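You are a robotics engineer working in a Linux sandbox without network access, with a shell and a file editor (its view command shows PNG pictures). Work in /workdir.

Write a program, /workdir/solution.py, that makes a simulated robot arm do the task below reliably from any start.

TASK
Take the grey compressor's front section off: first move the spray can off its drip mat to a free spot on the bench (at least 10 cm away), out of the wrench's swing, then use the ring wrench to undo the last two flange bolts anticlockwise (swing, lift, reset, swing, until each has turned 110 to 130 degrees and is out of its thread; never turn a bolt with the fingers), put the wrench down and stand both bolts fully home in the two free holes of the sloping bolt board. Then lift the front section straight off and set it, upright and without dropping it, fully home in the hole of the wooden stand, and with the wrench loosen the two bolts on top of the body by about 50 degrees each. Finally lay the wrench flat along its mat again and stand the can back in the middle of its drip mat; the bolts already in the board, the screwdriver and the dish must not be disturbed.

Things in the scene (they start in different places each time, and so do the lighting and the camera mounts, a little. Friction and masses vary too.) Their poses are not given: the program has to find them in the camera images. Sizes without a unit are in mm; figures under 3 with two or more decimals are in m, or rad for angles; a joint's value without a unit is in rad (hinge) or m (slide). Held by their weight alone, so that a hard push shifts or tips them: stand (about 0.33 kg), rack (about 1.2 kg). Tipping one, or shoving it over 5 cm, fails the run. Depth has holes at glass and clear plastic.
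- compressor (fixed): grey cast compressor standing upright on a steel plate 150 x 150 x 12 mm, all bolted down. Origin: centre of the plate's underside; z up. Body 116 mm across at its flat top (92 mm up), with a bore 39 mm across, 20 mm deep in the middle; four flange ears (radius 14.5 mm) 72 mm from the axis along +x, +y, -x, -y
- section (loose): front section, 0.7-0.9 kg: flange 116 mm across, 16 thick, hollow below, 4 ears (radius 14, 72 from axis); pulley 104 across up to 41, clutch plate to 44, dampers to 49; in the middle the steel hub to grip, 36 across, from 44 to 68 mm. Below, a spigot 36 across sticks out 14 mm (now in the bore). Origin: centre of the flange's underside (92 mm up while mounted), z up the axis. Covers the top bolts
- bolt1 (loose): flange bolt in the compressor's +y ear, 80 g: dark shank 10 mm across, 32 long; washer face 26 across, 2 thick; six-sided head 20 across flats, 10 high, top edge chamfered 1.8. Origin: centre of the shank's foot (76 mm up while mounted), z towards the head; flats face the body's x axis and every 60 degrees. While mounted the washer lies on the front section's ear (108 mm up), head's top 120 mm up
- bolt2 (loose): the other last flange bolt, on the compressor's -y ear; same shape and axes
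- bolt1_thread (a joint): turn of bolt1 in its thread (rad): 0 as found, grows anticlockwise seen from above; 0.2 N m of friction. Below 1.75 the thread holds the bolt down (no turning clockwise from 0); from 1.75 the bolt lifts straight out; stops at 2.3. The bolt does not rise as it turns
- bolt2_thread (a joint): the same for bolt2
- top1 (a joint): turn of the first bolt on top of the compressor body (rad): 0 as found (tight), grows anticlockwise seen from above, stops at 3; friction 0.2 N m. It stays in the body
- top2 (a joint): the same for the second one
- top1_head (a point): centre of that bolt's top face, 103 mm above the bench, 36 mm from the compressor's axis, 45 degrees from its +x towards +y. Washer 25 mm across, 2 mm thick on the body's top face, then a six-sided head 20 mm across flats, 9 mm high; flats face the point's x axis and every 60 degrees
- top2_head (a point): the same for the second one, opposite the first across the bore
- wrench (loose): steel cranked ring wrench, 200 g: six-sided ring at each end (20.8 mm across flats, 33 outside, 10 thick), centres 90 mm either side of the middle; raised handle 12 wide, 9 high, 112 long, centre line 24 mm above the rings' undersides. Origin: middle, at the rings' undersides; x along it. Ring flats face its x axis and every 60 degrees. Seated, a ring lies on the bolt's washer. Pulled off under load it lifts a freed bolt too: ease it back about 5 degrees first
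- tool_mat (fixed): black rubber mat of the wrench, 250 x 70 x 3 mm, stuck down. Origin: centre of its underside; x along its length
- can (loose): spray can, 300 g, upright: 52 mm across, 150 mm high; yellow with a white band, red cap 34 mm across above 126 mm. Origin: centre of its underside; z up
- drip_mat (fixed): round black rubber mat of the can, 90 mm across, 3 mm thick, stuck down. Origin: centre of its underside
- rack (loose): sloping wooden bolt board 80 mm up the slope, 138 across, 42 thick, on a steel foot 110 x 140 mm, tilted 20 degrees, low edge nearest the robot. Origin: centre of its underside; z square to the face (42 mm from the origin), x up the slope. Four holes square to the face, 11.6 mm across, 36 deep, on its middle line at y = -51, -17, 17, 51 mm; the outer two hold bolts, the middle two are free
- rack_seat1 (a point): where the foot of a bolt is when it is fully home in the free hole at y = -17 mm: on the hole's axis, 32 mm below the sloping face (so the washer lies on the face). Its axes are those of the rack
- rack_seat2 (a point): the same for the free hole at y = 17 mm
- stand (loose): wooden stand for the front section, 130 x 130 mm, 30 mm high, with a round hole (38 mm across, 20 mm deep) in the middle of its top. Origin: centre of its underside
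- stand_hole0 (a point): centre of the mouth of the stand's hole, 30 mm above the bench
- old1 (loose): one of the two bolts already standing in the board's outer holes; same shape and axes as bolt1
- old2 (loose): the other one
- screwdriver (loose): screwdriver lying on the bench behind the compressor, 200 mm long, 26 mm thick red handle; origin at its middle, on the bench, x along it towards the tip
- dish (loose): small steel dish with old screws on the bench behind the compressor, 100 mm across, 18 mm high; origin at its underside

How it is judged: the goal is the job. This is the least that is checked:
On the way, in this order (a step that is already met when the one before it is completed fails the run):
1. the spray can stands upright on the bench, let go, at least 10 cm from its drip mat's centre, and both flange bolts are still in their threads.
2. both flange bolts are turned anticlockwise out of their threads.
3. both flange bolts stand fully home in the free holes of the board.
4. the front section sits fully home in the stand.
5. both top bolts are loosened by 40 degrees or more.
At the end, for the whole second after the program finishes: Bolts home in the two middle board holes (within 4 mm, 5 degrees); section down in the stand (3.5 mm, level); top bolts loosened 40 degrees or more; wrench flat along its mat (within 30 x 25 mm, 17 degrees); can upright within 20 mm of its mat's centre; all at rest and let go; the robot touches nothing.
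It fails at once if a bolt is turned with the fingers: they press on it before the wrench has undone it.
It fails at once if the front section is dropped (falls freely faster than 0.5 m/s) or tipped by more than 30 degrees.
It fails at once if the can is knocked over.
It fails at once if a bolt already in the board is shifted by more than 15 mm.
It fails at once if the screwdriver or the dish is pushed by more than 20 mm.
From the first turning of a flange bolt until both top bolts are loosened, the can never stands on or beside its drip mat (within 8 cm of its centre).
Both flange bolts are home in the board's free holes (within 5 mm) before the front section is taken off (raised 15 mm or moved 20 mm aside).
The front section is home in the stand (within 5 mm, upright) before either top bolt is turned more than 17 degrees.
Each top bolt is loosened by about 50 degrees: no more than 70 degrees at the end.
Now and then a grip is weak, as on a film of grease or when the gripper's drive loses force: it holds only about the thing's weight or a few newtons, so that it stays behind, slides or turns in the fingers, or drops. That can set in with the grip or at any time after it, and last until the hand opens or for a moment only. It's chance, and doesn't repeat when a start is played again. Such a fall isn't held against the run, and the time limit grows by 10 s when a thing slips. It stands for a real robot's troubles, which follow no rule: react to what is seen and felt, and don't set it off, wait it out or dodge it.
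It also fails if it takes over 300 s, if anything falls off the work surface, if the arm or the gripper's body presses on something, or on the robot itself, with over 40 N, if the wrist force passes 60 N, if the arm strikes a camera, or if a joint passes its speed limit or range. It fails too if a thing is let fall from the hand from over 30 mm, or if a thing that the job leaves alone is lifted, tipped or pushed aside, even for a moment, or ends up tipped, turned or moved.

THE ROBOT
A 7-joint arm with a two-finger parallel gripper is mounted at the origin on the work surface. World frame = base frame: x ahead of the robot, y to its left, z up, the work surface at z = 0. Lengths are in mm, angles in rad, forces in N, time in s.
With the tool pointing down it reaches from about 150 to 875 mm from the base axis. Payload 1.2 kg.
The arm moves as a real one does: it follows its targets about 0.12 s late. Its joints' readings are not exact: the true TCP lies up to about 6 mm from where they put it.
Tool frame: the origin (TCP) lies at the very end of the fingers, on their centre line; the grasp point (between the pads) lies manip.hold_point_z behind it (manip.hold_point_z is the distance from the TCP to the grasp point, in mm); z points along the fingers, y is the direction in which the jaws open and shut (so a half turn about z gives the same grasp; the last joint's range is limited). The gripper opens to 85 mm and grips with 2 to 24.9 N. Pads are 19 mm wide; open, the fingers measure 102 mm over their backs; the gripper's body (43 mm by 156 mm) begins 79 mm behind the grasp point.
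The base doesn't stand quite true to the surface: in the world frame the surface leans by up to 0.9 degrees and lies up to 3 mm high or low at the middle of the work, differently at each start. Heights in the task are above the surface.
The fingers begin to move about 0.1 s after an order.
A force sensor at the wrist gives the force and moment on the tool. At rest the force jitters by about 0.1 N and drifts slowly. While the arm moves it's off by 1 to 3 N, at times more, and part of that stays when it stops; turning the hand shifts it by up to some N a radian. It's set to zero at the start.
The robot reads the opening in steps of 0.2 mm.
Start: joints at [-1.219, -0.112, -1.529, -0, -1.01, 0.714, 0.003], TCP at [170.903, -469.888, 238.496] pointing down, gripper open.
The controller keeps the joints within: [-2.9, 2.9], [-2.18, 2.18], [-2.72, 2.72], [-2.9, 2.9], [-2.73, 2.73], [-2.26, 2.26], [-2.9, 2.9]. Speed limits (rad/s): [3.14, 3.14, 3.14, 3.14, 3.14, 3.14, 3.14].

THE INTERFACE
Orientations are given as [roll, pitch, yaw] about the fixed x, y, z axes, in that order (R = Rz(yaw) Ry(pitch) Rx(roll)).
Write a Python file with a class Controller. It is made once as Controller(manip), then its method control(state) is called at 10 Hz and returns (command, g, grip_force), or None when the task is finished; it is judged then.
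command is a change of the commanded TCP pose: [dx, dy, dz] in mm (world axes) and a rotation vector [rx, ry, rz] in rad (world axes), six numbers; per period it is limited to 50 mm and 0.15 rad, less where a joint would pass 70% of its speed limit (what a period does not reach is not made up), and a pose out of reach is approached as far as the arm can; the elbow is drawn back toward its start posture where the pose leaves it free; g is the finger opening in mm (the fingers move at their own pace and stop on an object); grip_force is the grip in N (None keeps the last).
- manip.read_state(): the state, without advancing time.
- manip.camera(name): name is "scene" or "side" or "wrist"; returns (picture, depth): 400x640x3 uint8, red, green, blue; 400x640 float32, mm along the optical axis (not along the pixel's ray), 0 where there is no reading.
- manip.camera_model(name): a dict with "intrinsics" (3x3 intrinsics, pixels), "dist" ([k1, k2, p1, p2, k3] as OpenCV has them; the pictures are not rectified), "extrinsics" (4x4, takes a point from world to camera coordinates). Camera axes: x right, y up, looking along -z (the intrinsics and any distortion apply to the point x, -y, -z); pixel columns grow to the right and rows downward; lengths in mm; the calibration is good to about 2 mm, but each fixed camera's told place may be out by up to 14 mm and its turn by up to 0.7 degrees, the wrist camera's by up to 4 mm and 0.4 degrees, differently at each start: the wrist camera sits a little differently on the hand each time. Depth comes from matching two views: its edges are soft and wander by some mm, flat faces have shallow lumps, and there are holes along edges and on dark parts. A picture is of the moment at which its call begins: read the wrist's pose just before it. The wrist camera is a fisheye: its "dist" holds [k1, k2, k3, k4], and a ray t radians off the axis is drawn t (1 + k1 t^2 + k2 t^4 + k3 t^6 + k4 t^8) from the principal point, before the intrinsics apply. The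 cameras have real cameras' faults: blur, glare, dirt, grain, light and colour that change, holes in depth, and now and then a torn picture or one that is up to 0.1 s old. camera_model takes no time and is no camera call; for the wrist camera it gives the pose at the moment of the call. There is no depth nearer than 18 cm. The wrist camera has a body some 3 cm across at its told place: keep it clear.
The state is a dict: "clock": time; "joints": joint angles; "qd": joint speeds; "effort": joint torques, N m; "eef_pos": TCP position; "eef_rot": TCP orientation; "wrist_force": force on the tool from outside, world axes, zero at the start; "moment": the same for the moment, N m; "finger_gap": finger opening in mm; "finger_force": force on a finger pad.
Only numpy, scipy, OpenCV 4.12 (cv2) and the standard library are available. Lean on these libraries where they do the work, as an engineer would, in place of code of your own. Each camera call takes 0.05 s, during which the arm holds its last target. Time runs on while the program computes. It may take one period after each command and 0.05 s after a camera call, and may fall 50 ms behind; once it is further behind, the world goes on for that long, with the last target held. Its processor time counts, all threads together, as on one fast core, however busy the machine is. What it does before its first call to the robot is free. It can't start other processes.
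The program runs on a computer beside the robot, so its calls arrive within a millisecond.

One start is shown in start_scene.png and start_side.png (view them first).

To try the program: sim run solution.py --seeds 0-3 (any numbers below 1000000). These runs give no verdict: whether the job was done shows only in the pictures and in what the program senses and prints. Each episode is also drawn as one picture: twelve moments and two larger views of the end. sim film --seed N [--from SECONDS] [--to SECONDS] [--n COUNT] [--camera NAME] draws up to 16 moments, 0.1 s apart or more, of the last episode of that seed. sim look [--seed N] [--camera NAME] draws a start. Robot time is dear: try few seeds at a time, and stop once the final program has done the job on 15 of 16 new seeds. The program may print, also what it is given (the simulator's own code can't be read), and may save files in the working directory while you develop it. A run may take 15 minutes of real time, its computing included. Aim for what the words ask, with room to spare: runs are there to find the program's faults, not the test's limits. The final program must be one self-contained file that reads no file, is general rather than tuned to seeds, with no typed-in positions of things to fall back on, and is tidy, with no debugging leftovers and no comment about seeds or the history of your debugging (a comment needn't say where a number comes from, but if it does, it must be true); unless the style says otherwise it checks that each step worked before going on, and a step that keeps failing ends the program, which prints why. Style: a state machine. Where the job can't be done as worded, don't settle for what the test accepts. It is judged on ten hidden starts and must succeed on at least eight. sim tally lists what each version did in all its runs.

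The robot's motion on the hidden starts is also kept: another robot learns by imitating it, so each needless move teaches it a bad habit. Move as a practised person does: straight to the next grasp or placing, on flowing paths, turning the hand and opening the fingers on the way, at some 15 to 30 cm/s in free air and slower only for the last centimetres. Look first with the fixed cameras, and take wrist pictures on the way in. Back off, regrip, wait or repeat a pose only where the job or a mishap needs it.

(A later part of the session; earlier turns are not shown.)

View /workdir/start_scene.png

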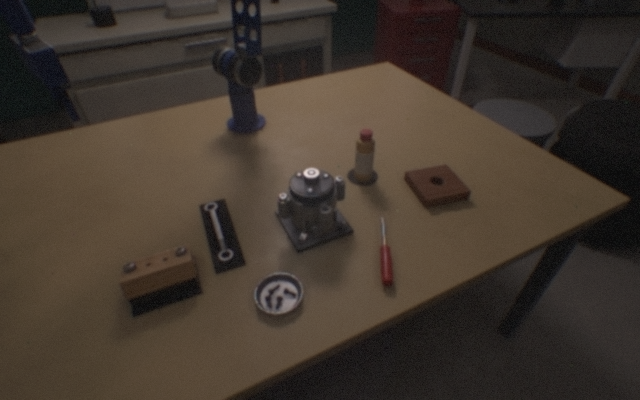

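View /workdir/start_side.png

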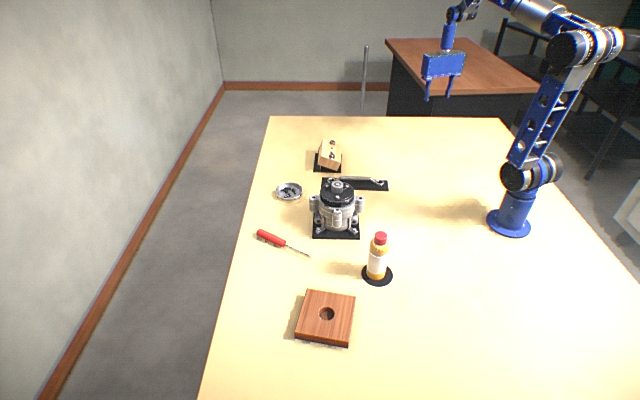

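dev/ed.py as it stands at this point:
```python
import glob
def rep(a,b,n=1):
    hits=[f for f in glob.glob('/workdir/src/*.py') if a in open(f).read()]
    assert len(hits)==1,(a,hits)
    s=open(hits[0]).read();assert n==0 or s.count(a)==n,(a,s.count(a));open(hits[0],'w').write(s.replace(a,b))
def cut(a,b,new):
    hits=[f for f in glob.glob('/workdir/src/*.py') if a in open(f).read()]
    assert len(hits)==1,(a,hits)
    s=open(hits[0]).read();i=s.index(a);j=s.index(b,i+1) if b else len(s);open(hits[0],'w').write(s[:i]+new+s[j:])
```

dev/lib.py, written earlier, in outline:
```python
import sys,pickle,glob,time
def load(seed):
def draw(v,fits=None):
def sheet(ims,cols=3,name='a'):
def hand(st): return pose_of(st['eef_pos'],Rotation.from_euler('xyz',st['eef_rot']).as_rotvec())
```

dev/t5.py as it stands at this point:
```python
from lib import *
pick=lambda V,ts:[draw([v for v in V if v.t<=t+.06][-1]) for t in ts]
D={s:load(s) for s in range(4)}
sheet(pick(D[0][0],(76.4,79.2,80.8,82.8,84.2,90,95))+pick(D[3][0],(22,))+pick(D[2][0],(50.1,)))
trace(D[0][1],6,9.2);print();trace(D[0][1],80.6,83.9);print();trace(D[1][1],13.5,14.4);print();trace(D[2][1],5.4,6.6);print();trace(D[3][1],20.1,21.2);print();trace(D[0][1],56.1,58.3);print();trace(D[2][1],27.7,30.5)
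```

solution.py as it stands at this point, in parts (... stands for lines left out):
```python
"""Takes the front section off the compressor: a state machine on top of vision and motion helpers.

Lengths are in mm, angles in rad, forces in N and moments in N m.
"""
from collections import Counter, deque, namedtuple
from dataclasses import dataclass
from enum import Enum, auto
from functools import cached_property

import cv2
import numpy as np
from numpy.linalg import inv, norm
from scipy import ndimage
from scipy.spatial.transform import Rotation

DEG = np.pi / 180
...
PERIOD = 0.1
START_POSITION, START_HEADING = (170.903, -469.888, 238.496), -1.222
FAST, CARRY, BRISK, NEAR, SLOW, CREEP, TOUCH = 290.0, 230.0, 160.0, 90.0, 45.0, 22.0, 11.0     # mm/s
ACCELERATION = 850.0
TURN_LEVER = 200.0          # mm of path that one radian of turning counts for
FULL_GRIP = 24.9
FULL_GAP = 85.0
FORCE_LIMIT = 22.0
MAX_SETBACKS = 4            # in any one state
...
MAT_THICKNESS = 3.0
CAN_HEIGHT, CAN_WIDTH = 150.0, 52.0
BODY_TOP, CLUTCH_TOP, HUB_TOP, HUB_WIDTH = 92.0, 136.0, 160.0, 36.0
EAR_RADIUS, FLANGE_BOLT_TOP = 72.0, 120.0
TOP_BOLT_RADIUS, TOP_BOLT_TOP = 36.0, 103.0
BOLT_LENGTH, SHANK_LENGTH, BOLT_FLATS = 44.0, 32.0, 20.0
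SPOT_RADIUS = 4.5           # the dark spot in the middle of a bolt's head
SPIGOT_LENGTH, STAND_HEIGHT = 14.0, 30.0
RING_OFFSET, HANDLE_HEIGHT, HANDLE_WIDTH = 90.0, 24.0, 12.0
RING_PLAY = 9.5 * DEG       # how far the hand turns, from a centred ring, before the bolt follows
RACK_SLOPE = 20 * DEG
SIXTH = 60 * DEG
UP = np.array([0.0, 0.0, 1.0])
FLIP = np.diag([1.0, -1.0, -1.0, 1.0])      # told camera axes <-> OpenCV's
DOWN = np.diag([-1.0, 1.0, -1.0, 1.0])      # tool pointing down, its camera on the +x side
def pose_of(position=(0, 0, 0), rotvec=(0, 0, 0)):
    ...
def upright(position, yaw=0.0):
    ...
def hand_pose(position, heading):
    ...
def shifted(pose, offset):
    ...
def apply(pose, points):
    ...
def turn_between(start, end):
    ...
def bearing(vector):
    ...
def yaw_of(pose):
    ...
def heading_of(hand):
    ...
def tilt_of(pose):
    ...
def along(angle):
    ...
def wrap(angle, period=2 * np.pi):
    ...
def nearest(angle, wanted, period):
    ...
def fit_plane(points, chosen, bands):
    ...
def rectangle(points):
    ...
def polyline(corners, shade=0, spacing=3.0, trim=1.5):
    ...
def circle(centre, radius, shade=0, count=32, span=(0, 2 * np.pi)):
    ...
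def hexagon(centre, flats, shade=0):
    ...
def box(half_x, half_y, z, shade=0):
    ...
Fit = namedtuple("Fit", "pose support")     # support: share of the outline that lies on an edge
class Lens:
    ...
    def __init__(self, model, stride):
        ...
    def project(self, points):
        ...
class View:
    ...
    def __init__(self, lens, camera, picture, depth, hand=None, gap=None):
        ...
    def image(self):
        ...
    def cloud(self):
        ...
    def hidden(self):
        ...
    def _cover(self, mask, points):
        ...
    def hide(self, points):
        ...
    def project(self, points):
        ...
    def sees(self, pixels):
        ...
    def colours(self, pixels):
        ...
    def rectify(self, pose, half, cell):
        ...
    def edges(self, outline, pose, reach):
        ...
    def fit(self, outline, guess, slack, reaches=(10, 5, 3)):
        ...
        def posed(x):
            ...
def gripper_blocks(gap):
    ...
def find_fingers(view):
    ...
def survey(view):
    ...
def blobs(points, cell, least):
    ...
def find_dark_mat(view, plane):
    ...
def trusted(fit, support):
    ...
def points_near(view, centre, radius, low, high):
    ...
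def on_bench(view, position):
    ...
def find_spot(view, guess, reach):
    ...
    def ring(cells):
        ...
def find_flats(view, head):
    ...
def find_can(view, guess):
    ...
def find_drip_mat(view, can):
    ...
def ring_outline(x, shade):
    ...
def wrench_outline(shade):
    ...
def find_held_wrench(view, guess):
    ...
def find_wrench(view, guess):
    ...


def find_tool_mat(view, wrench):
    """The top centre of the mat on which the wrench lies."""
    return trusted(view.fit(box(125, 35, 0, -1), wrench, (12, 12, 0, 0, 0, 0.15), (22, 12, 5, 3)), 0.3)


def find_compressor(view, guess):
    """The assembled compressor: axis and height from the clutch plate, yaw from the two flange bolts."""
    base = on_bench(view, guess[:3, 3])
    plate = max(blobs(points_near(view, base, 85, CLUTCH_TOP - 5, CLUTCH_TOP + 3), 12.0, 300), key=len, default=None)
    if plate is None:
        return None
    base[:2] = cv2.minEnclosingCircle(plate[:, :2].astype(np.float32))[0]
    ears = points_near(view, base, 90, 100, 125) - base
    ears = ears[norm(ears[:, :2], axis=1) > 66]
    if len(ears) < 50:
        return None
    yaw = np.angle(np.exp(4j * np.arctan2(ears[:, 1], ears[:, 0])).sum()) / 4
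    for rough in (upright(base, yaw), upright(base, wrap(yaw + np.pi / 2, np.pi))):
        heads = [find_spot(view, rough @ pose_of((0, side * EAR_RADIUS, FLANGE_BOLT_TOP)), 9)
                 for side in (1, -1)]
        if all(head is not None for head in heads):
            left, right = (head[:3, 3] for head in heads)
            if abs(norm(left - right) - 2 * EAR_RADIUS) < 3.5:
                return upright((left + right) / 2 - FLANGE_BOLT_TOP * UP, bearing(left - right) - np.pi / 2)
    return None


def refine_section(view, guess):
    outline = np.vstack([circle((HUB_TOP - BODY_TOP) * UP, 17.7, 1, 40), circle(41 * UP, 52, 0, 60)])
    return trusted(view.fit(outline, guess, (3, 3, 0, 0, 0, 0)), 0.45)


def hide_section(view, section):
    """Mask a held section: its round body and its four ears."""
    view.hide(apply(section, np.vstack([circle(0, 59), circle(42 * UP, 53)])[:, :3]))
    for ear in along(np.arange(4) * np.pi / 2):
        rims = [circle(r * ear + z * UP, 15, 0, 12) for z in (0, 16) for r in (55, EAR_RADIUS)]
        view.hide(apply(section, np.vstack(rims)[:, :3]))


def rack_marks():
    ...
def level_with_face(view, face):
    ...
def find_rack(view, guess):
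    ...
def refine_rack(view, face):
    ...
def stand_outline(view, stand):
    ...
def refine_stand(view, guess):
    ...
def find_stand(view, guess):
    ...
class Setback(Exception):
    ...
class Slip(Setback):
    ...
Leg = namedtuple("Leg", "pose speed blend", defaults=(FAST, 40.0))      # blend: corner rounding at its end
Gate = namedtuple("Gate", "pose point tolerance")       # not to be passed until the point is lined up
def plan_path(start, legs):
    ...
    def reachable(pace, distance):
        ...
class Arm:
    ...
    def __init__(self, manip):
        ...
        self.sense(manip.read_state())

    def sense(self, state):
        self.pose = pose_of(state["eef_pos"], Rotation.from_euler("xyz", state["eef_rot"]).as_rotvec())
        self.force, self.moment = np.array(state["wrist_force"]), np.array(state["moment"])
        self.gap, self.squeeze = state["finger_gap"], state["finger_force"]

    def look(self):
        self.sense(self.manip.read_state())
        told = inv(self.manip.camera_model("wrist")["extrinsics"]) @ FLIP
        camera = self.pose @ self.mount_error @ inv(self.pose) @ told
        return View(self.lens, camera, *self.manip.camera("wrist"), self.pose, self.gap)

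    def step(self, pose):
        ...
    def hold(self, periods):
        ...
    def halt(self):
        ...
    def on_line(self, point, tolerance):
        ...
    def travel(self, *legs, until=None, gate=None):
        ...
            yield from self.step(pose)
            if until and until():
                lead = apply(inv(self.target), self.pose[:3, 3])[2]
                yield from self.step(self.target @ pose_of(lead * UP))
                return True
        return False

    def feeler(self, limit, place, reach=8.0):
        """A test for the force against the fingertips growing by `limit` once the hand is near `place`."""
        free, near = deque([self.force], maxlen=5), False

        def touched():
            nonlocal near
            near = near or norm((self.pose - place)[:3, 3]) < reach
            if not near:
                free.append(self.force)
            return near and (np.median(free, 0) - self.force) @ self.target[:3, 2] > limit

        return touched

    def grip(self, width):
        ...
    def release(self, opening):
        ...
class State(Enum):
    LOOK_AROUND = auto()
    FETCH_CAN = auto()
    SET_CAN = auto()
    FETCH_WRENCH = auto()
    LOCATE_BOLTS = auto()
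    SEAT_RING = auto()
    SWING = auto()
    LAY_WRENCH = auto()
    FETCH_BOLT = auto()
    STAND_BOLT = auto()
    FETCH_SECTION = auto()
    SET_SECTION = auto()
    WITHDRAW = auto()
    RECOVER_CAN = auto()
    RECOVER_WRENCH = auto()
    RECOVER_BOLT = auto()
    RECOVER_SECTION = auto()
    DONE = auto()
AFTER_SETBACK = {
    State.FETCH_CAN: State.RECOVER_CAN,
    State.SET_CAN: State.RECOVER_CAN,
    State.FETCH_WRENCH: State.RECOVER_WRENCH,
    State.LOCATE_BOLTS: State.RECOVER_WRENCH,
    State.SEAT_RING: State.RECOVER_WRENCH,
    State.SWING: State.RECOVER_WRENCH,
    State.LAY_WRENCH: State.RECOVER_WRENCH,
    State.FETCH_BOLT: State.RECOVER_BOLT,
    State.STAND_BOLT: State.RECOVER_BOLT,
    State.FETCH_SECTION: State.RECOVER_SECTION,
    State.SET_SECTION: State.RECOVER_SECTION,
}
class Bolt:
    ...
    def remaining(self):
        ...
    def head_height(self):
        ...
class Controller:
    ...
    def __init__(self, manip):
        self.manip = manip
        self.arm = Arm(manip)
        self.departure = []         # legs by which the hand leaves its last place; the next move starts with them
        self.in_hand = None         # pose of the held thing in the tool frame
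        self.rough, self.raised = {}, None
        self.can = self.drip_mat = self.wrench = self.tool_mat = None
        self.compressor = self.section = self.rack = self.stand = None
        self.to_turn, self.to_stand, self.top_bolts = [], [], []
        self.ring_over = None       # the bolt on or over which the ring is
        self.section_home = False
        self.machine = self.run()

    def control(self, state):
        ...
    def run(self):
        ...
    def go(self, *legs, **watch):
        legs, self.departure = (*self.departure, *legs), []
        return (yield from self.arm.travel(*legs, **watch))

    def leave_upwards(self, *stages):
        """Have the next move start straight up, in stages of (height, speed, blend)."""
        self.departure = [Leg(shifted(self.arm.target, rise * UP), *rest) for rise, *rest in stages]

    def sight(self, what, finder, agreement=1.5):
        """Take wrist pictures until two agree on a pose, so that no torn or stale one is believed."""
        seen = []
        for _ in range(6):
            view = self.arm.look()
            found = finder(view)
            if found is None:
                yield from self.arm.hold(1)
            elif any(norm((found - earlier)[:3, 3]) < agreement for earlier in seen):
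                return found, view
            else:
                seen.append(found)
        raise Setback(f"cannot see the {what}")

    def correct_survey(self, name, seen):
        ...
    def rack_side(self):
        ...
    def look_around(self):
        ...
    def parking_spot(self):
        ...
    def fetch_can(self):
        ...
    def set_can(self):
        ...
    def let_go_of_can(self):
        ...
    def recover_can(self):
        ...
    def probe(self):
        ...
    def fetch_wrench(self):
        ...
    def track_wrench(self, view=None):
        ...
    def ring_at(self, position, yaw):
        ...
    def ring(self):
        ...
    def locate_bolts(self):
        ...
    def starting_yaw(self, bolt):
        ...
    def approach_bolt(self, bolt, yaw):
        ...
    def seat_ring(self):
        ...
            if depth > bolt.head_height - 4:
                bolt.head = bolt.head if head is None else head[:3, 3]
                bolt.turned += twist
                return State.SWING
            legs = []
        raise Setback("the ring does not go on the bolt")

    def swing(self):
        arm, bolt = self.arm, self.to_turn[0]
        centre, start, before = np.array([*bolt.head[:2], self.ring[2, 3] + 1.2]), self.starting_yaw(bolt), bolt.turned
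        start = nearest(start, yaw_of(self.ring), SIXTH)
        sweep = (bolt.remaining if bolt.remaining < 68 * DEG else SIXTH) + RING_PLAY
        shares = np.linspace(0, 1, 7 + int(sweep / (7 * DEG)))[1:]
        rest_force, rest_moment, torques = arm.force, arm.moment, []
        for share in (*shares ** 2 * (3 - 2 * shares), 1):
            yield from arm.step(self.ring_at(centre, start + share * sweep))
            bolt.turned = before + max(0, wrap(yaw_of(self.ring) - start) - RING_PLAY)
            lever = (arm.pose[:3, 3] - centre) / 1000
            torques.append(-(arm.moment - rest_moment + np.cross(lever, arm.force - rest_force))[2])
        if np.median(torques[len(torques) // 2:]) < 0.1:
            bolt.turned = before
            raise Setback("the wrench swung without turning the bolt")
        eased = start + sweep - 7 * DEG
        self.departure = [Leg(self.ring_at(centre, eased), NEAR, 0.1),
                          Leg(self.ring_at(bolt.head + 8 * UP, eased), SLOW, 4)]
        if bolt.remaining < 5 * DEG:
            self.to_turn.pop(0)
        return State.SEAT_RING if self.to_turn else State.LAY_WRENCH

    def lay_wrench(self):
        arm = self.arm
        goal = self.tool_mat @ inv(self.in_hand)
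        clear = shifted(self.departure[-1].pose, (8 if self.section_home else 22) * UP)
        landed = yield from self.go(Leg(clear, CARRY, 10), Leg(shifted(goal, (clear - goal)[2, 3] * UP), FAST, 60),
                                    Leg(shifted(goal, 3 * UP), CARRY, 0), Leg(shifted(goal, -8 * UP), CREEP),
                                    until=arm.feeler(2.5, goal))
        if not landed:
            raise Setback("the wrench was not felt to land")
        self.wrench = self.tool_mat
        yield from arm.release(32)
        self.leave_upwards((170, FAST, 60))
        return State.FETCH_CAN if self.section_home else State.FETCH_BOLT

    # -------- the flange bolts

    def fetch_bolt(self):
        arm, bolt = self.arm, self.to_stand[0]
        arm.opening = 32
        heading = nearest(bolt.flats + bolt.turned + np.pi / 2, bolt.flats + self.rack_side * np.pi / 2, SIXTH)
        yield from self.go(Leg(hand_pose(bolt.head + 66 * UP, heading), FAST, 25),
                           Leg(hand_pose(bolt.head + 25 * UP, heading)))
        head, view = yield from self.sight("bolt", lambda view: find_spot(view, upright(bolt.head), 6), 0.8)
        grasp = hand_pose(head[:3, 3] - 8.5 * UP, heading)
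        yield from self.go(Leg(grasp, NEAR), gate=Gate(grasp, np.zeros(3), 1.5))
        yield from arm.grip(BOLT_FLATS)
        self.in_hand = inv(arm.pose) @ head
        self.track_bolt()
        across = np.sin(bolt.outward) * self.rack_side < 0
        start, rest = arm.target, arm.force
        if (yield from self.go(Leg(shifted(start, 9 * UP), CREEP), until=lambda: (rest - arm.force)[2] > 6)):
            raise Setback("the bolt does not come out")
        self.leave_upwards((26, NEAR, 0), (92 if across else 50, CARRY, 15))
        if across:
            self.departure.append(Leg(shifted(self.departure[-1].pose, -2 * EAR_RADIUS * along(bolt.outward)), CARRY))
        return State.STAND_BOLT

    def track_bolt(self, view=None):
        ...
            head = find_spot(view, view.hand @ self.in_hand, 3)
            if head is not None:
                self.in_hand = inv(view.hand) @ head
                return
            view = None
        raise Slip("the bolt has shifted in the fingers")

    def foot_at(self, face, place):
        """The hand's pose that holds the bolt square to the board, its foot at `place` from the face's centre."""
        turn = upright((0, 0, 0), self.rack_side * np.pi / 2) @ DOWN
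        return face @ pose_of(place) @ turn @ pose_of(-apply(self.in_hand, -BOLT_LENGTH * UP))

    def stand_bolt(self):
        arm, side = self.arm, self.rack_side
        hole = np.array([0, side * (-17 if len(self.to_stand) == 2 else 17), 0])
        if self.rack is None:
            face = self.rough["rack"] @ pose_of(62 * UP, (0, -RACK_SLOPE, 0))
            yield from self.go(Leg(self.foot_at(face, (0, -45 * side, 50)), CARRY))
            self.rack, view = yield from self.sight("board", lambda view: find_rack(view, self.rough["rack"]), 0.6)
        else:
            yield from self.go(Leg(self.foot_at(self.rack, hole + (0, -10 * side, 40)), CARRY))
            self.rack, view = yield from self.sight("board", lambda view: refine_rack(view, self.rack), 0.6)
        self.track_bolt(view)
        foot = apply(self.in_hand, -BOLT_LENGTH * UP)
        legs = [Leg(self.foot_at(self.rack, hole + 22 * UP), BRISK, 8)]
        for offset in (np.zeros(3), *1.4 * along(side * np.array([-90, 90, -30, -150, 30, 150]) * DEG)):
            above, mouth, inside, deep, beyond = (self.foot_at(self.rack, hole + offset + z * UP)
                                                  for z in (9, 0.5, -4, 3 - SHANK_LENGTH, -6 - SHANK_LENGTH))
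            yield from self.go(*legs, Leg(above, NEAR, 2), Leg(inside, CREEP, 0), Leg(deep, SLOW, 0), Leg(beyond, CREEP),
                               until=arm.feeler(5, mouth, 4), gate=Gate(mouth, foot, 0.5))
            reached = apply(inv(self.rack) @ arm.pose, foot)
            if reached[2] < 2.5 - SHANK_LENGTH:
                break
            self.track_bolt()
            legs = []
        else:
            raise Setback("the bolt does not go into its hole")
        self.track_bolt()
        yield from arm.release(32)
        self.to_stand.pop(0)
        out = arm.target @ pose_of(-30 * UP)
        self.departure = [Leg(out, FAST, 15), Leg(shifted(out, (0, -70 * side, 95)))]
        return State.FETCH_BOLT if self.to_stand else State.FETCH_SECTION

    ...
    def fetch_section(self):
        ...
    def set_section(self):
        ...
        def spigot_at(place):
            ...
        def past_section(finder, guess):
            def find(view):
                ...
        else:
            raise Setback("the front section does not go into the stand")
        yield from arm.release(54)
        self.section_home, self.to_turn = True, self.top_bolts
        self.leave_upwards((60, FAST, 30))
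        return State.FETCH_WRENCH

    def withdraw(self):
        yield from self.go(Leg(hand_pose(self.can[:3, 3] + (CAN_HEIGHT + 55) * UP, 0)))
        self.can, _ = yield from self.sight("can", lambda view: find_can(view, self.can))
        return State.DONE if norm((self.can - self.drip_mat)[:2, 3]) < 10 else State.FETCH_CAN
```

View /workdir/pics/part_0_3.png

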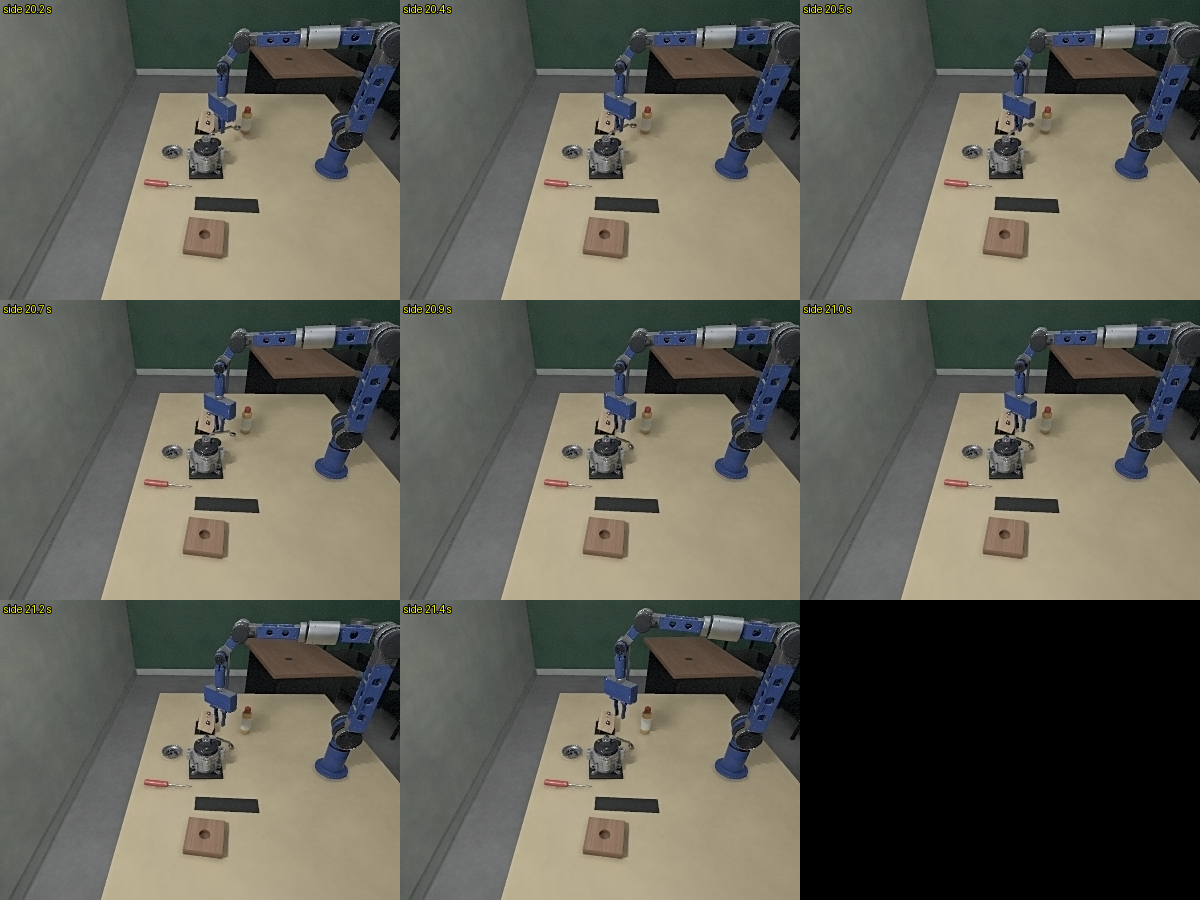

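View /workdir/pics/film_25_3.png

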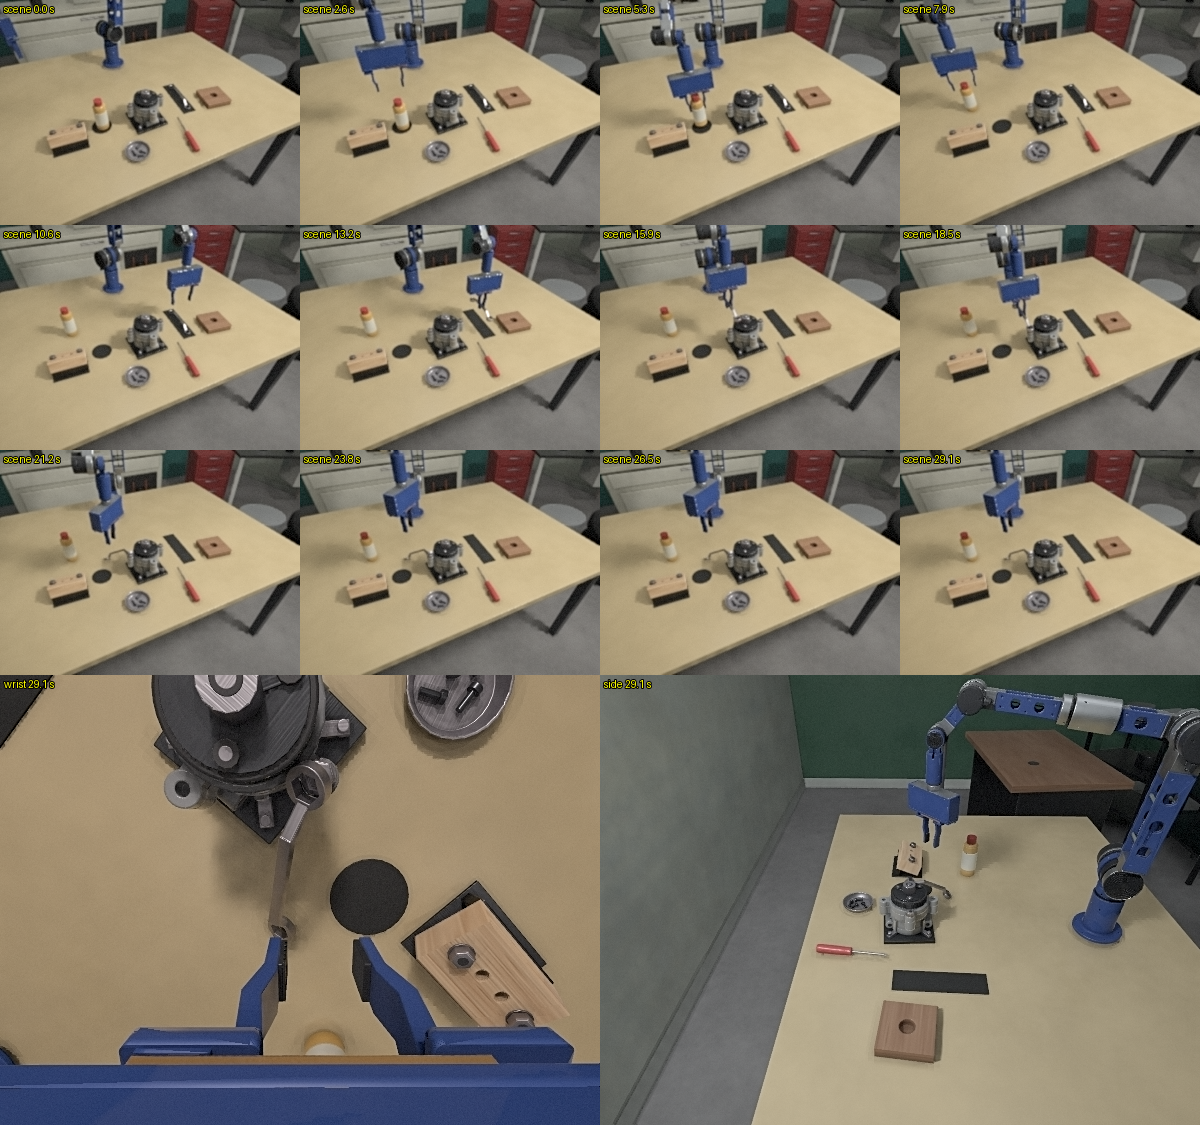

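```bash
cd /workdir; PYTHONPATH=dev python3 - <<'E'
from ed import *
cut("    def insert(self","    def feeler(",'''    def insert(self, mouth, point, depth, speed, limit, patience=0):
        """Advance along the fingers until `point` of the tool is about `depth` past its place at the pose
        `mouth`, or meets a force of `limit`; short of the bottom that may last `patience` periods.
        Before the mouth the hand slows down until it is in line.
        """
        rest, miss = self.steady_force, np.zeros(2)
        advance = (apply(inv(mouth) @ self.target, point) - point)[2]
        while advance < depth + 5:
            reached = apply(inv(mouth) @ self.pose, point) - point
            miss = (miss + reached[:2] * (reached[2] < 2)) / 2
            if advance < 0 and norm(reached[:2]) > 0.6:
                pace = np.clip(-4 * advance, 5, CREEP)
            else:
                pace = CREEP if reached[2] < 3 else np.clip(5 * (depth - advance), TOUCH, speed)
            advance += pace * PERIOD
            yield from self.step(mouth @ pose_of((*np.clip(-0.7 * miss, -1, 1), advance)))
            if (rest - self.force) @ mouth[:3, 2] > limit and advance > -3:
                patience -= 1
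                if patience < 0 or advance > depth - 2:
                    yield from self.relax()
                    break

''')
rep("    def look(self):",'''    @property
    def steady_force(self):
        return np.median(self.forces, 0)

    @property
    def holding(self):
        return self.held_width is not None

    def look(self):''')
rep("        if self.held_width is not None:\n            self.check_grip()","        if self.holding:\n            self.check_grip()")
rep("self.squeeze < 0.6 * FULL_GRIP","self.squeeze < 0.75 * FULL_GRIP")
cut("def refine_section","def hide_section",'''def section_outline():
    ears = [circle(EAR_RADIUS * along(a) + 16 * UP, 14, 0, 10, (a - 1.3, a + 1.3)) for a in np.arange(4) * np.pi / 2]
    holes = [circle(EAR_RADIUS * along(a) + 16 * UP, 5.7, 0, 10) for a in np.arange(4) * np.pi / 2]
    return np.vstack([circle((HUB_TOP - BODY_TOP) * UP, 17.7, 1, 40), circle(41 * UP, 52, 0, 60), *ears, *holes])


def refine_section(view, guess):
    return trusted(view.fit(section_outline(), guess, (3, 3, 0, 0, 0, 0.03)), 0.4)


def find_held_section(view, guess):
    """The section between the pads, where it can slide down and swing."""
    fits = [view.fit(section_outline(), guess @ pose_of(-slid * UP), (0.4, 0.1, 4, 0.002, 0.03, 0.02)) for slid in (0, 7)]
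    return trusted(max(fits, key=lambda fit: fit.support), 0.4)


''')
rep("""    return refine_section(view, onto_plane(section, plane + drop * UP) @ pose_of((BODY_TOP - HUB_TOP) * UP))
""","""    section = onto_plane(section, plane + drop * UP) @ pose_of((BODY_TOP - HUB_TOP) * UP)
    yaw = ear_direction(view, section)
    return None if yaw is None else refine_section(view, section @ upright(0, yaw))
""")
cut("    ears = points_near(view, axis, 88","    for turn in","""    yaw = ear_direction(view, axis @ pose_of(BODY_TOP * UP))
    if yaw is None:
        return None
""")
rep("def find_compressor(",'''def ear_direction(view, section):
    """Direction of the section's ear that is nearest to the x axis of its rough pose."""
    ears = points_near(view, section, 88, 11, 32)
    ears = ears[norm(ears[:, :2], axis=1) > 68]
    return np.angle(np.exp(4j * np.arctan2(ears[:, 1], ears[:, 0])).sum()) / 4 if len(ears) > 50 else None


def find_compressor(''')
rep("""        for slide in (0, -10, 10, -20, 20, -30, 30):
            rough = handle @ pose_of((slide, 0, -HANDLE_HEIGHT - 4))
            fit = view.fit(wrench_outline(0), rough, (5, 3, 0, 0 if flat else 0.05, 0, 0.05))
""","""        for roll, slide in product((0,) if flat else (0, -0.35, 0.35, -0.7, 0.7), (0, -10, 10, -20, 20, -30, 30)):
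            rough = handle @ pose_of(-4 * UP, (roll, 0, 0)) @ pose_of((slide, 0, -HANDLE_HEIGHT))
            fit = view.fit(wrench_outline(0), rough, (5, 3, 0, 0 if flat else 0.1, 0, 0.05))
""")
rep("from functools import cached_property\n","from functools import cached_property\nfrom itertools import product\n")
# ---- job
rep("    def sight(self",'''    def descend_to(self, pose, clearance):
        """Go to a pose, coming in from `clearance` above it unless the hand is over it already."""
        start = self.departure[-1].pose if self.departure else self.arm.target
        far = norm((pose - start)[:2, 3]) > 40
        yield from self.go(*[Leg(shifted(pose, clearance * UP), FAST, 60)] * int(far), Leg(pose))

    def sight(self''')
rep("        self.empty_force = np.median(arm.forces, 0)\n","        self.free_force = arm.steady_force\n")
cut("        touched = arm.feeler(2, goal)","        if not (yield from self.go(Leg(shifted(goal, 20",'''        touched, loads = arm.feeler(2, goal), []

        def landed():
            if arm.pose[2, 3] > max(start[2, 3], goal[2, 3]) + 6:
                loads.append((self.free_force - arm.force)[2])
                if len(loads) > 1 and max(loads[-2:]) < max(0.8, np.median(loads) - 1.8):
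                    raise Setback("the can's weight has left the hand")
            return touched()

''')
rep("(arm.force - self.empty_force)[2] > 1)","(arm.force - self.free_force)[2] > 1)")
rep("        yield from self.go(Leg(shifted(guess @ DOWN, 183 * UP), FAST, 60), Leg(shifted(guess @ DOWN, 110 * UP)))","        yield from self.descend_to(shifted(guess @ DOWN, 110 * UP), 73)")
cut("        self.wrench, self.in_hand = wrench, inv(arm.pose)","    def lift_wrench",'''        self.wrench, self.in_hand = wrench, inv(grasp) @ wrench
        yield from arm.grip(HANDLE_WIDTH)
        self.track_wrench(slide=1.5)
        self.lift_wrench()
        return self.next_with_wrench()

    def next_with_wrench(self):
        if self.compressor is None:
            return State.LOCATE_BOLTS
        return State.SEAT_RING if self.to_turn else State.LAY_WRENCH

''')
cut("            aim = 0 * UP if head is None","            head = find_spot(self.track_wrench(), bolt.head, 2.5)",'''            aim = (bolt.head if head is None else (head + bolt.head) / 2)[:3, 3]     # the ring shades the spot
            ring, self.free_force = apply(self.in_hand, (RING_OFFSET, 0, 0)), arm.steady_force
            yield from arm.insert(shifted(arm.target, aim - apply(arm.target, ring)), ring, bolt.head_height, CREEP, 1.4, 1)
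''')
cut("    def swing(self):","    def put_wrench_on_mat",'''    def swing(self):
        arm, bolt = self.arm, self.to_turn[0]
        ring, fitting, before = self.ring_from(bolt), bolt.starting_angle(), bolt.turned
        seated = shifted(inv(bolt.head) @ arm.pose, (*-ring[:2, 3], 0))
        sweep = fitting + bolt.stroke + RING_PLAY + GRIP_GIVE - yaw_of(ring)

        def swung(angle, rise):
            return bolt.head @ upright(rise * UP, angle) @ seated

        def count_turn():
            bolt.turned = before + max(0, yaw_of(self.ring_from(bolt)) - fitting - RING_PLAY)

        rest_force, rest_moment, torques, rise = arm.force, arm.moment, [], 0.8
        bolt.in_doubt = True
        shares = np.linspace(0, 1, 7 + int(sweep / (7 * DEG)))[1:]
        for share in (*shares ** 2 * (3 - 2 * shares), 1):
            yield from arm.step(swung(share * sweep, rise))
            count_turn()
            rise = np.clip(rise + 0.3 * ((arm.force - self.free_force)[2] - 0.7), 0, 3)     # rest lightly on the washer
            lever = (arm.pose - bolt.head)[:3, 3] / 1000
            torques.append(-(arm.moment - rest_moment + np.cross(lever, arm.force - rest_force))[2])
        self.track_wrench()
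        count_turn()
        depth = -self.ring_from(bolt)[2, 3]
        dbg('swung', round(bolt.turned / DEG, 1), round(depth, 1), np.percentile(torques, 70).round(2))
        if np.percentile(torques, 70) < 0.11:
            bolt.turned = before
            raise Setback("the wrench swung without turning the bolt")
        if depth < 4:
            raise Setback("the ring rode up the bolt's head")
        bolt.in_doubt = False
        eased = sweep - 8 * DEG
        self.departure = [Leg(swung(eased, rise), NEAR, 0.1), Leg(swung(eased, 9 - ring[2, 3]), SLOW, 4)]
        if bolt.finished:
            self.to_turn.pop(0)
        return self.next_with_wrench()

''')
rep("RING_PLAY = 11.0 * DEG      # how far the hand turns, from a centred ring, before the bolt follows","RING_PLAY = 10.0 * DEG      # how far a centred ring turns before the bolt follows\nGRIP_GIVE = 1.3 * DEG       # how far the wrench lags behind the hand under load")
rep("    @property\n    def stroke",'''    @property
    def finished(self):
        return self.remaining < 4 * DEG

    @property
    def stroke''')
rep("""            legs = [(yield from self.approach_bolt(bolt))]
""","""            legs = [(yield from self.approach_bolt(bolt))]
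        if bolt.finished:
            self.to_turn.pop(0)
            self.lift_wrench()
            return self.next_with_wrench()
""")
cut("    def recover_wrench(self):","        place = self.rough",'''    def recover_wrench(self):
        """Carry on if the grip is sound; otherwise put the wrench down, find it and grip it afresh."""
        arm, bolt = self.arm, self.ring_over
        yield from arm.halt()
        if arm.opening == 0:
            just_lifted = norm((arm.target @ self.in_hand - self.wrench)[:2, 3]) < 25
            if arm.holding and bolt is not None and self.ring_from(bolt)[2, 3] < -3:
                load = max(wrap(yaw_of(self.ring_from(bolt)) - bolt.turned, SIXTH), 0)
                yield from self.go(Leg(bolt.head @ upright(0, -0.8 * load) @ inv(bolt.head) @ arm.target, NEAR))
            if arm.holding and not arm.grip_failed:
                self.lift_wrench()
                return self.next_with_wrench()
            if arm.holding and just_lifted:
                yield from self.go(Leg(self.wrench @ inv(self.in_hand), BRISK))
            elif arm.holding:
                self.lift_wrench()
                yield from self.put_wrench_on_mat()
            elif not just_lifted:
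                self.wrench = arm.target @ self.in_hand
            yield from arm.release(32)
        self.ring_over = None
''')
rep("        yield from self.go(Leg(shifted(guess @ DOWN, 66 * UP), FAST, 25), Leg(shifted(guess @ DOWN, 25 * UP)))","        yield from self.descend_to(shifted(guess @ DOWN, 25 * UP), 41)")
cut("        yield from self.go(Leg(head @ pose_of(-8.5","    def foot_at",'''        self.bolt, self.in_hand = head, inv(pose_of(-8.5 * UP) @ DOWN)
        yield from self.go(Leg(head @ inv(self.in_hand), NEAR))
        yield from arm.grip(BOLT_FLATS)
        self.track_bolt(standing=True)
        self.free_force = arm.force
        self.leave_upwards((6, CREEP, 0), (SHANK_LENGTH + 3, NEAR, 0))
        return State.STAND_BOLT

    def track_bolt(self, view=None, standing=False):
        """Bring the bolt's pose in the hand up to date; returns the picture used.

        The spot gives only a line of sight: a standing bolt's height is known, a hanging one can only slide down.
        """
        for _ in range(3):
            view = view or self.arm.look()
            head = find_spot(view, view.hand @ self.in_hand, 4.5)
            if head is not None:
                eye, spot = apply(inv(view.hand), [view.camera[:3, 3], head[:3, 3]])
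                known = 2 if standing else 0
                self.in_hand[:3, 3] = eye + (spot - eye) * (self.in_hand[known, 3] - eye[known]) / (spot - eye)[known]
                dbg('   head', self.in_hand[:3, 3])
                return view
            view = None
        raise Setback("the bolt has shifted in the fingers")

    def bolt_route(self):
        """Legs that take the held bolt clear of the compressor, over its hub if the board is on the far side."""
        here, axis = self.arm.target, self.compressor[:3, 3]
        offset = (here[:3, 3] - axis) * (1, 1, 0)
        if offset[1] * self.rack_side > 50:
            return [Leg(shifted(here, axis + offset + 172 * UP - here[:3, 3]), CARRY, 15)] * int(norm(offset) < 110)
        beyond = (0, EAR_RADIUS * self.rack_side, 0)
        return [Leg(shifted(here, axis + place + (HUB_TOP + 52) * UP - here[:3, 3]), CARRY, 25) for place in (offset, beyond)]

    @property
    def free_hole(self):
        """The hole for the next bolt; the one away from the camera comes first, to leave the other in sight."""
        return np.array([0, self.rack_side * (-17 if len(self.to_stand) == 2 else 17), 0])

''')
cut("        arm, side = self.arm, self.rack_side\n","\n        def check_pull","        arm, side, hole = self.arm, self.rack_side, self.free_hole\n")
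rep("(self.empty_force - arm.force)[2] > 8","(self.free_force - arm.force)[2] > 8")
rep("self.go(Leg(vantage, CARRY), until=check_pull)","self.go(*self.bolt_route(), Leg(vantage, CARRY), until=check_pull)")
rep("SHANK_LENGTH, SLOW, 4.5)","SHANK_LENGTH, SLOW, 4, 1)")
cut("            reached = apply(inv(self.rack) @ arm.pose, foot)","            legs = []\n        raise Setback(\"the bolt does not go",'''            self.track_bolt()
            reached = apply(inv(self.rack) @ arm.pose @ self.in_hand, -BOLT_LENGTH * UP)
            dbg('insert', reached - hole)
            if reached[2] < 3 - SHANK_LENGTH:
                return (yield from self.let_go_of_bolt())
''')
cut("    def recover_bolt(self):","    def withdraw",'''    def recover_bolt(self):
        """A bolt still in its ear goes back down to be gripped afresh; one on its way is carried on."""
        arm = self.arm
        yield from arm.halt()
        if arm.opening > 0 and self.bolt is None:
            return State.FETCH_BOLT
        lifted = (arm.target @ self.in_hand - self.bolt)[:3, 3]
        if arm.holding and (norm(lifted[:2]) > 5 or lifted[2] > SHANK_LENGTH - 6):
            return State.STAND_BOLT
        if arm.holding:
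            yield from self.go(Leg(self.bolt @ inv(self.in_hand), SLOW), until=lambda: (arm.force - self.free_force)[2] > 4)
            yield from arm.release(32)
            return State.FETCH_BOLT
        yield from arm.release(32)
        seat = self.bolt
        if self.rack is not None and norm((arm.target - self.rack)[:2, 3]) < 70:
            seat = self.foot_at(self.rack, self.free_hole - SHANK_LENGTH * UP) @ self.in_hand
        if norm((arm.target - seat)[:2, 3]) < 70:
            yield from self.go(Leg(seat @ pose_of(60 * UP) @ DOWN))
            if bolt_stands_at(arm.look(), seat):
                return State.FETCH_BOLT if seat is self.bolt else (yield from self.let_go_of_bolt())
        yield from self.go(Leg(hand_pose((*arm.target[:2, 3], 230), 0)))
        yield from arm.hold(3)
        arm.look()
        return State.DONE

    # -------- the front section

    def fetch_section(self):
        arm = self.arm
        hold = upright(51 * UP, -yaw_of(self.section)) @ DOWN
        yield from self.go(Leg(shifted(self.section @ hold, 48 * UP)))
        arm.opening = 54
        self.section, _ = yield from self.sight("front section", lambda view: refine_section(view, self.section))
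        grasp = self.section @ hold
        yield from self.go(Leg(grasp @ pose_of(-25 * UP), NEAR, 8), Leg(grasp, NEAR))
        self.in_hand = inv(hold)
        yield from arm.grip(HUB_WIDTH)
        self.section, view = yield from self.sight("front section", lambda view: refine_section(view, self.section))
        self.in_hand = inv(view.hand) @ self.section
        dbg('section', self.in_hand[:3, 3])
        self.leave_upwards((SPIGOT_LENGTH + 6, CREEP, 0))
        return State.SET_SECTION

    def track_section(self, view):
        """Bring the section's pose in the hand up to date, and mask it in the picture."""
        section = find_held_section(view, view.hand @ self.in_hand)
        if section is not None:
            self.in_hand = inv(view.hand) @ section
        dbg('   held', section is not None, apply(self.in_hand, -SPIGOT_LENGTH * UP))
        hide_section(view, view.hand @ self.in_hand)
        return view

    def spigot_at(self, place):
        """The hand's pose that holds the section upright, its spigot's end at `place` from the hole's mouth."""
        yaw = yaw_of(self.section) - yaw_of(self.stand)
        return self.stand @ upright(place + (STAND_HEIGHT + SPIGOT_LENGTH) * UP, yaw) @ inv(self.in_hand)

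    def is_home(self, section):
        place = inv(self.stand) @ section
        dbg('home?', place[:3, 3], tilt_of(place) / DEG)
        return norm(place[:2, 3]) < 8 and place[2, 3] < STAND_HEIGHT + 3.5 and tilt_of(place) < 4 * DEG

    def set_section(self):
        arm, rough = self.arm, self.rough["stand"]
        rise = (self.compressor - arm.target @ self.in_hand)[2, 3] + TOP_BOLT_TOP + SPIGOT_LENGTH + 20
        lifted = shifted(arm.target, rise * UP)
        aside = (self.compressor - rough)[:3, 3] * (1, 1, 0)
        vantage = hand_pose((*(rough[:3, 3] + 150 * aside / norm(aside))[:2], lifted[2, 3]), 0)
        yield from self.go(Leg(lifted, NEAR, 10), Leg(vantage, CARRY))
        self.stand, _ = yield from self.sight("stand", lambda view: find_stand(self.track_section(view), rough))
        dbg('stand', self.stand[:3, 3], (self.stand - self.rough['stand'])[:3, 3])
        legs = [Leg(self.spigot_at(45 * UP), CARRY, 25)]
        for offset in (0, 0, *1.5 * along(np.arange(6) * SIXTH)):
            yield from self.go(*legs, Leg(self.spigot_at(offset + 8 * UP), NEAR))
            closer = refine_stand(self.track_section(arm.look()), self.stand)
            dbg('drift', closer is not None and (closer - self.stand)[:3, 3])
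            self.stand = self.stand if closer is None else closer
            spigot = apply(self.in_hand, -SPIGOT_LENGTH * UP)
            yield from arm.insert(self.spigot_at(offset + 0 * UP), spigot, SPIGOT_LENGTH + 3, CREEP, 5)
            self.track_section(arm.look())
            if self.is_home(arm.pose @ self.in_hand):
                yield from arm.release(54)
                self.leave_upwards((60, FAST, 30))
                return self.after_section()
            legs = []
        raise Setback("the front section does not go into the stand")

    def after_section(self):
        self.section_home, self.to_turn = True, self.top_bolts
        return State.FETCH_WRENCH

    def recover_section(self):
        """A section barely lifted goes back down to be gripped afresh; one on its way is carried on."""
        arm = self.arm
        yield from arm.halt()
        if arm.opening == 0:
            held = arm.target @ self.in_hand
            if arm.holding and norm((held - self.section)[:3, 3]) > SPIGOT_LENGTH - 2:
                return State.SET_SECTION
            if arm.holding:
                yield from self.go(Leg(self.section @ inv(self.in_hand), SLOW))
                yield from arm.release(54)
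                return State.FETCH_SECTION
            self.section = held
            yield from arm.release(54)
        below = upright((*self.section[:2, 3], self.compressor[2, 3]))
        yield from self.go(Leg(hand_pose(below[:3, 3] + (HUB_TOP + 75) * UP, 0)))
        self.section, _ = yield from self.sight("front section", lambda view: find_loose_section(view, below))
        dbg('found', self.section[:3, 3], tilt_of(self.section) / DEG)
        return self.after_section() if self.stand is not None and self.is_home(self.section) else State.FETCH_SECTION

''')
rep("        self.to_stand.pop(0)\n","        self.to_stand.pop(0)\n        self.bolt = None\n")
rep("self.can = self.drip_mat = self.wrench = self.tool_mat = None","self.can = self.drip_mat = self.wrench = self.tool_mat = self.bolt = None")
rep("        self.rough, self.raised = {}, None\n","        self.free_force = None      # wrist force just before the present contact\n        self.rough, self.raised = {}, None\n")
rep("def hide_bolt(",'''def bolt_stands_at(view, head):
    return len(points_near(view, head, 8, -4, 4)) > 30


def hide_bolt(''')
E
cat > dev/t5.py <<'E'
from lib import *
for sd in (0,1,2):
    V,S,P=load(sd);ih=None
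    for v in V:
        if v.gap and 34<v.gap<37 and v.t>60:
            if ih is None: r=v.fit(section_outline(),v.fits[0][2],(3,3,0,0,0,.03));ih=inv(v.hand)@r.pose;print(r.support,apply(ih,-14*UP))
            ih=inv(v.hand)@find_held_section(v,v.hand@ih);print(sd,v.t,apply(ih,-14*UP),apply(ih,60*UP))
E
python3 dev/t5.py
```

```text
0.6587301587301587 [ 0.2  -0.12 65.15]
0 76.4 [ 0.33 -0.11 65.25] [ 0.2  -0.12 -8.75]
0 76.4 [ 0.4  -0.1  65.17] [ 0.19 -0.15 -8.83]
0 79.2 [-1.48 -0.5  67.04] [-0.11 -0.21 -6.94]
0 79.2 [-2.17 -0.63 67.23] [-0.19 -0.22 -6.74]
0 80.8 [-1.87 -0.52 68.55] [-0.1  -0.11 -5.43]
0 82.85 [-2.15 -0.55 70.31] [-0.08 -0.08 -3.66]
Traceback (most recent call last):
  File "/workdir/dev/t5.py", line 7, in <module>
    ih=inv(v.hand)@find_held_section(v,v.hand@ih);print(sd,v.t,apply(ih,-14*UP),apply(ih,60*UP))
       ~~~~~~~~~~~^~~~~~~~~~~~~~~~~~~~~~~~~~~~~~~
ValueError: matmul: Input operand 1 does not have enough dimensions (has 0, gufunc core with signature (n?,k),(k,m?)->(n?,m?) requires 1)
```

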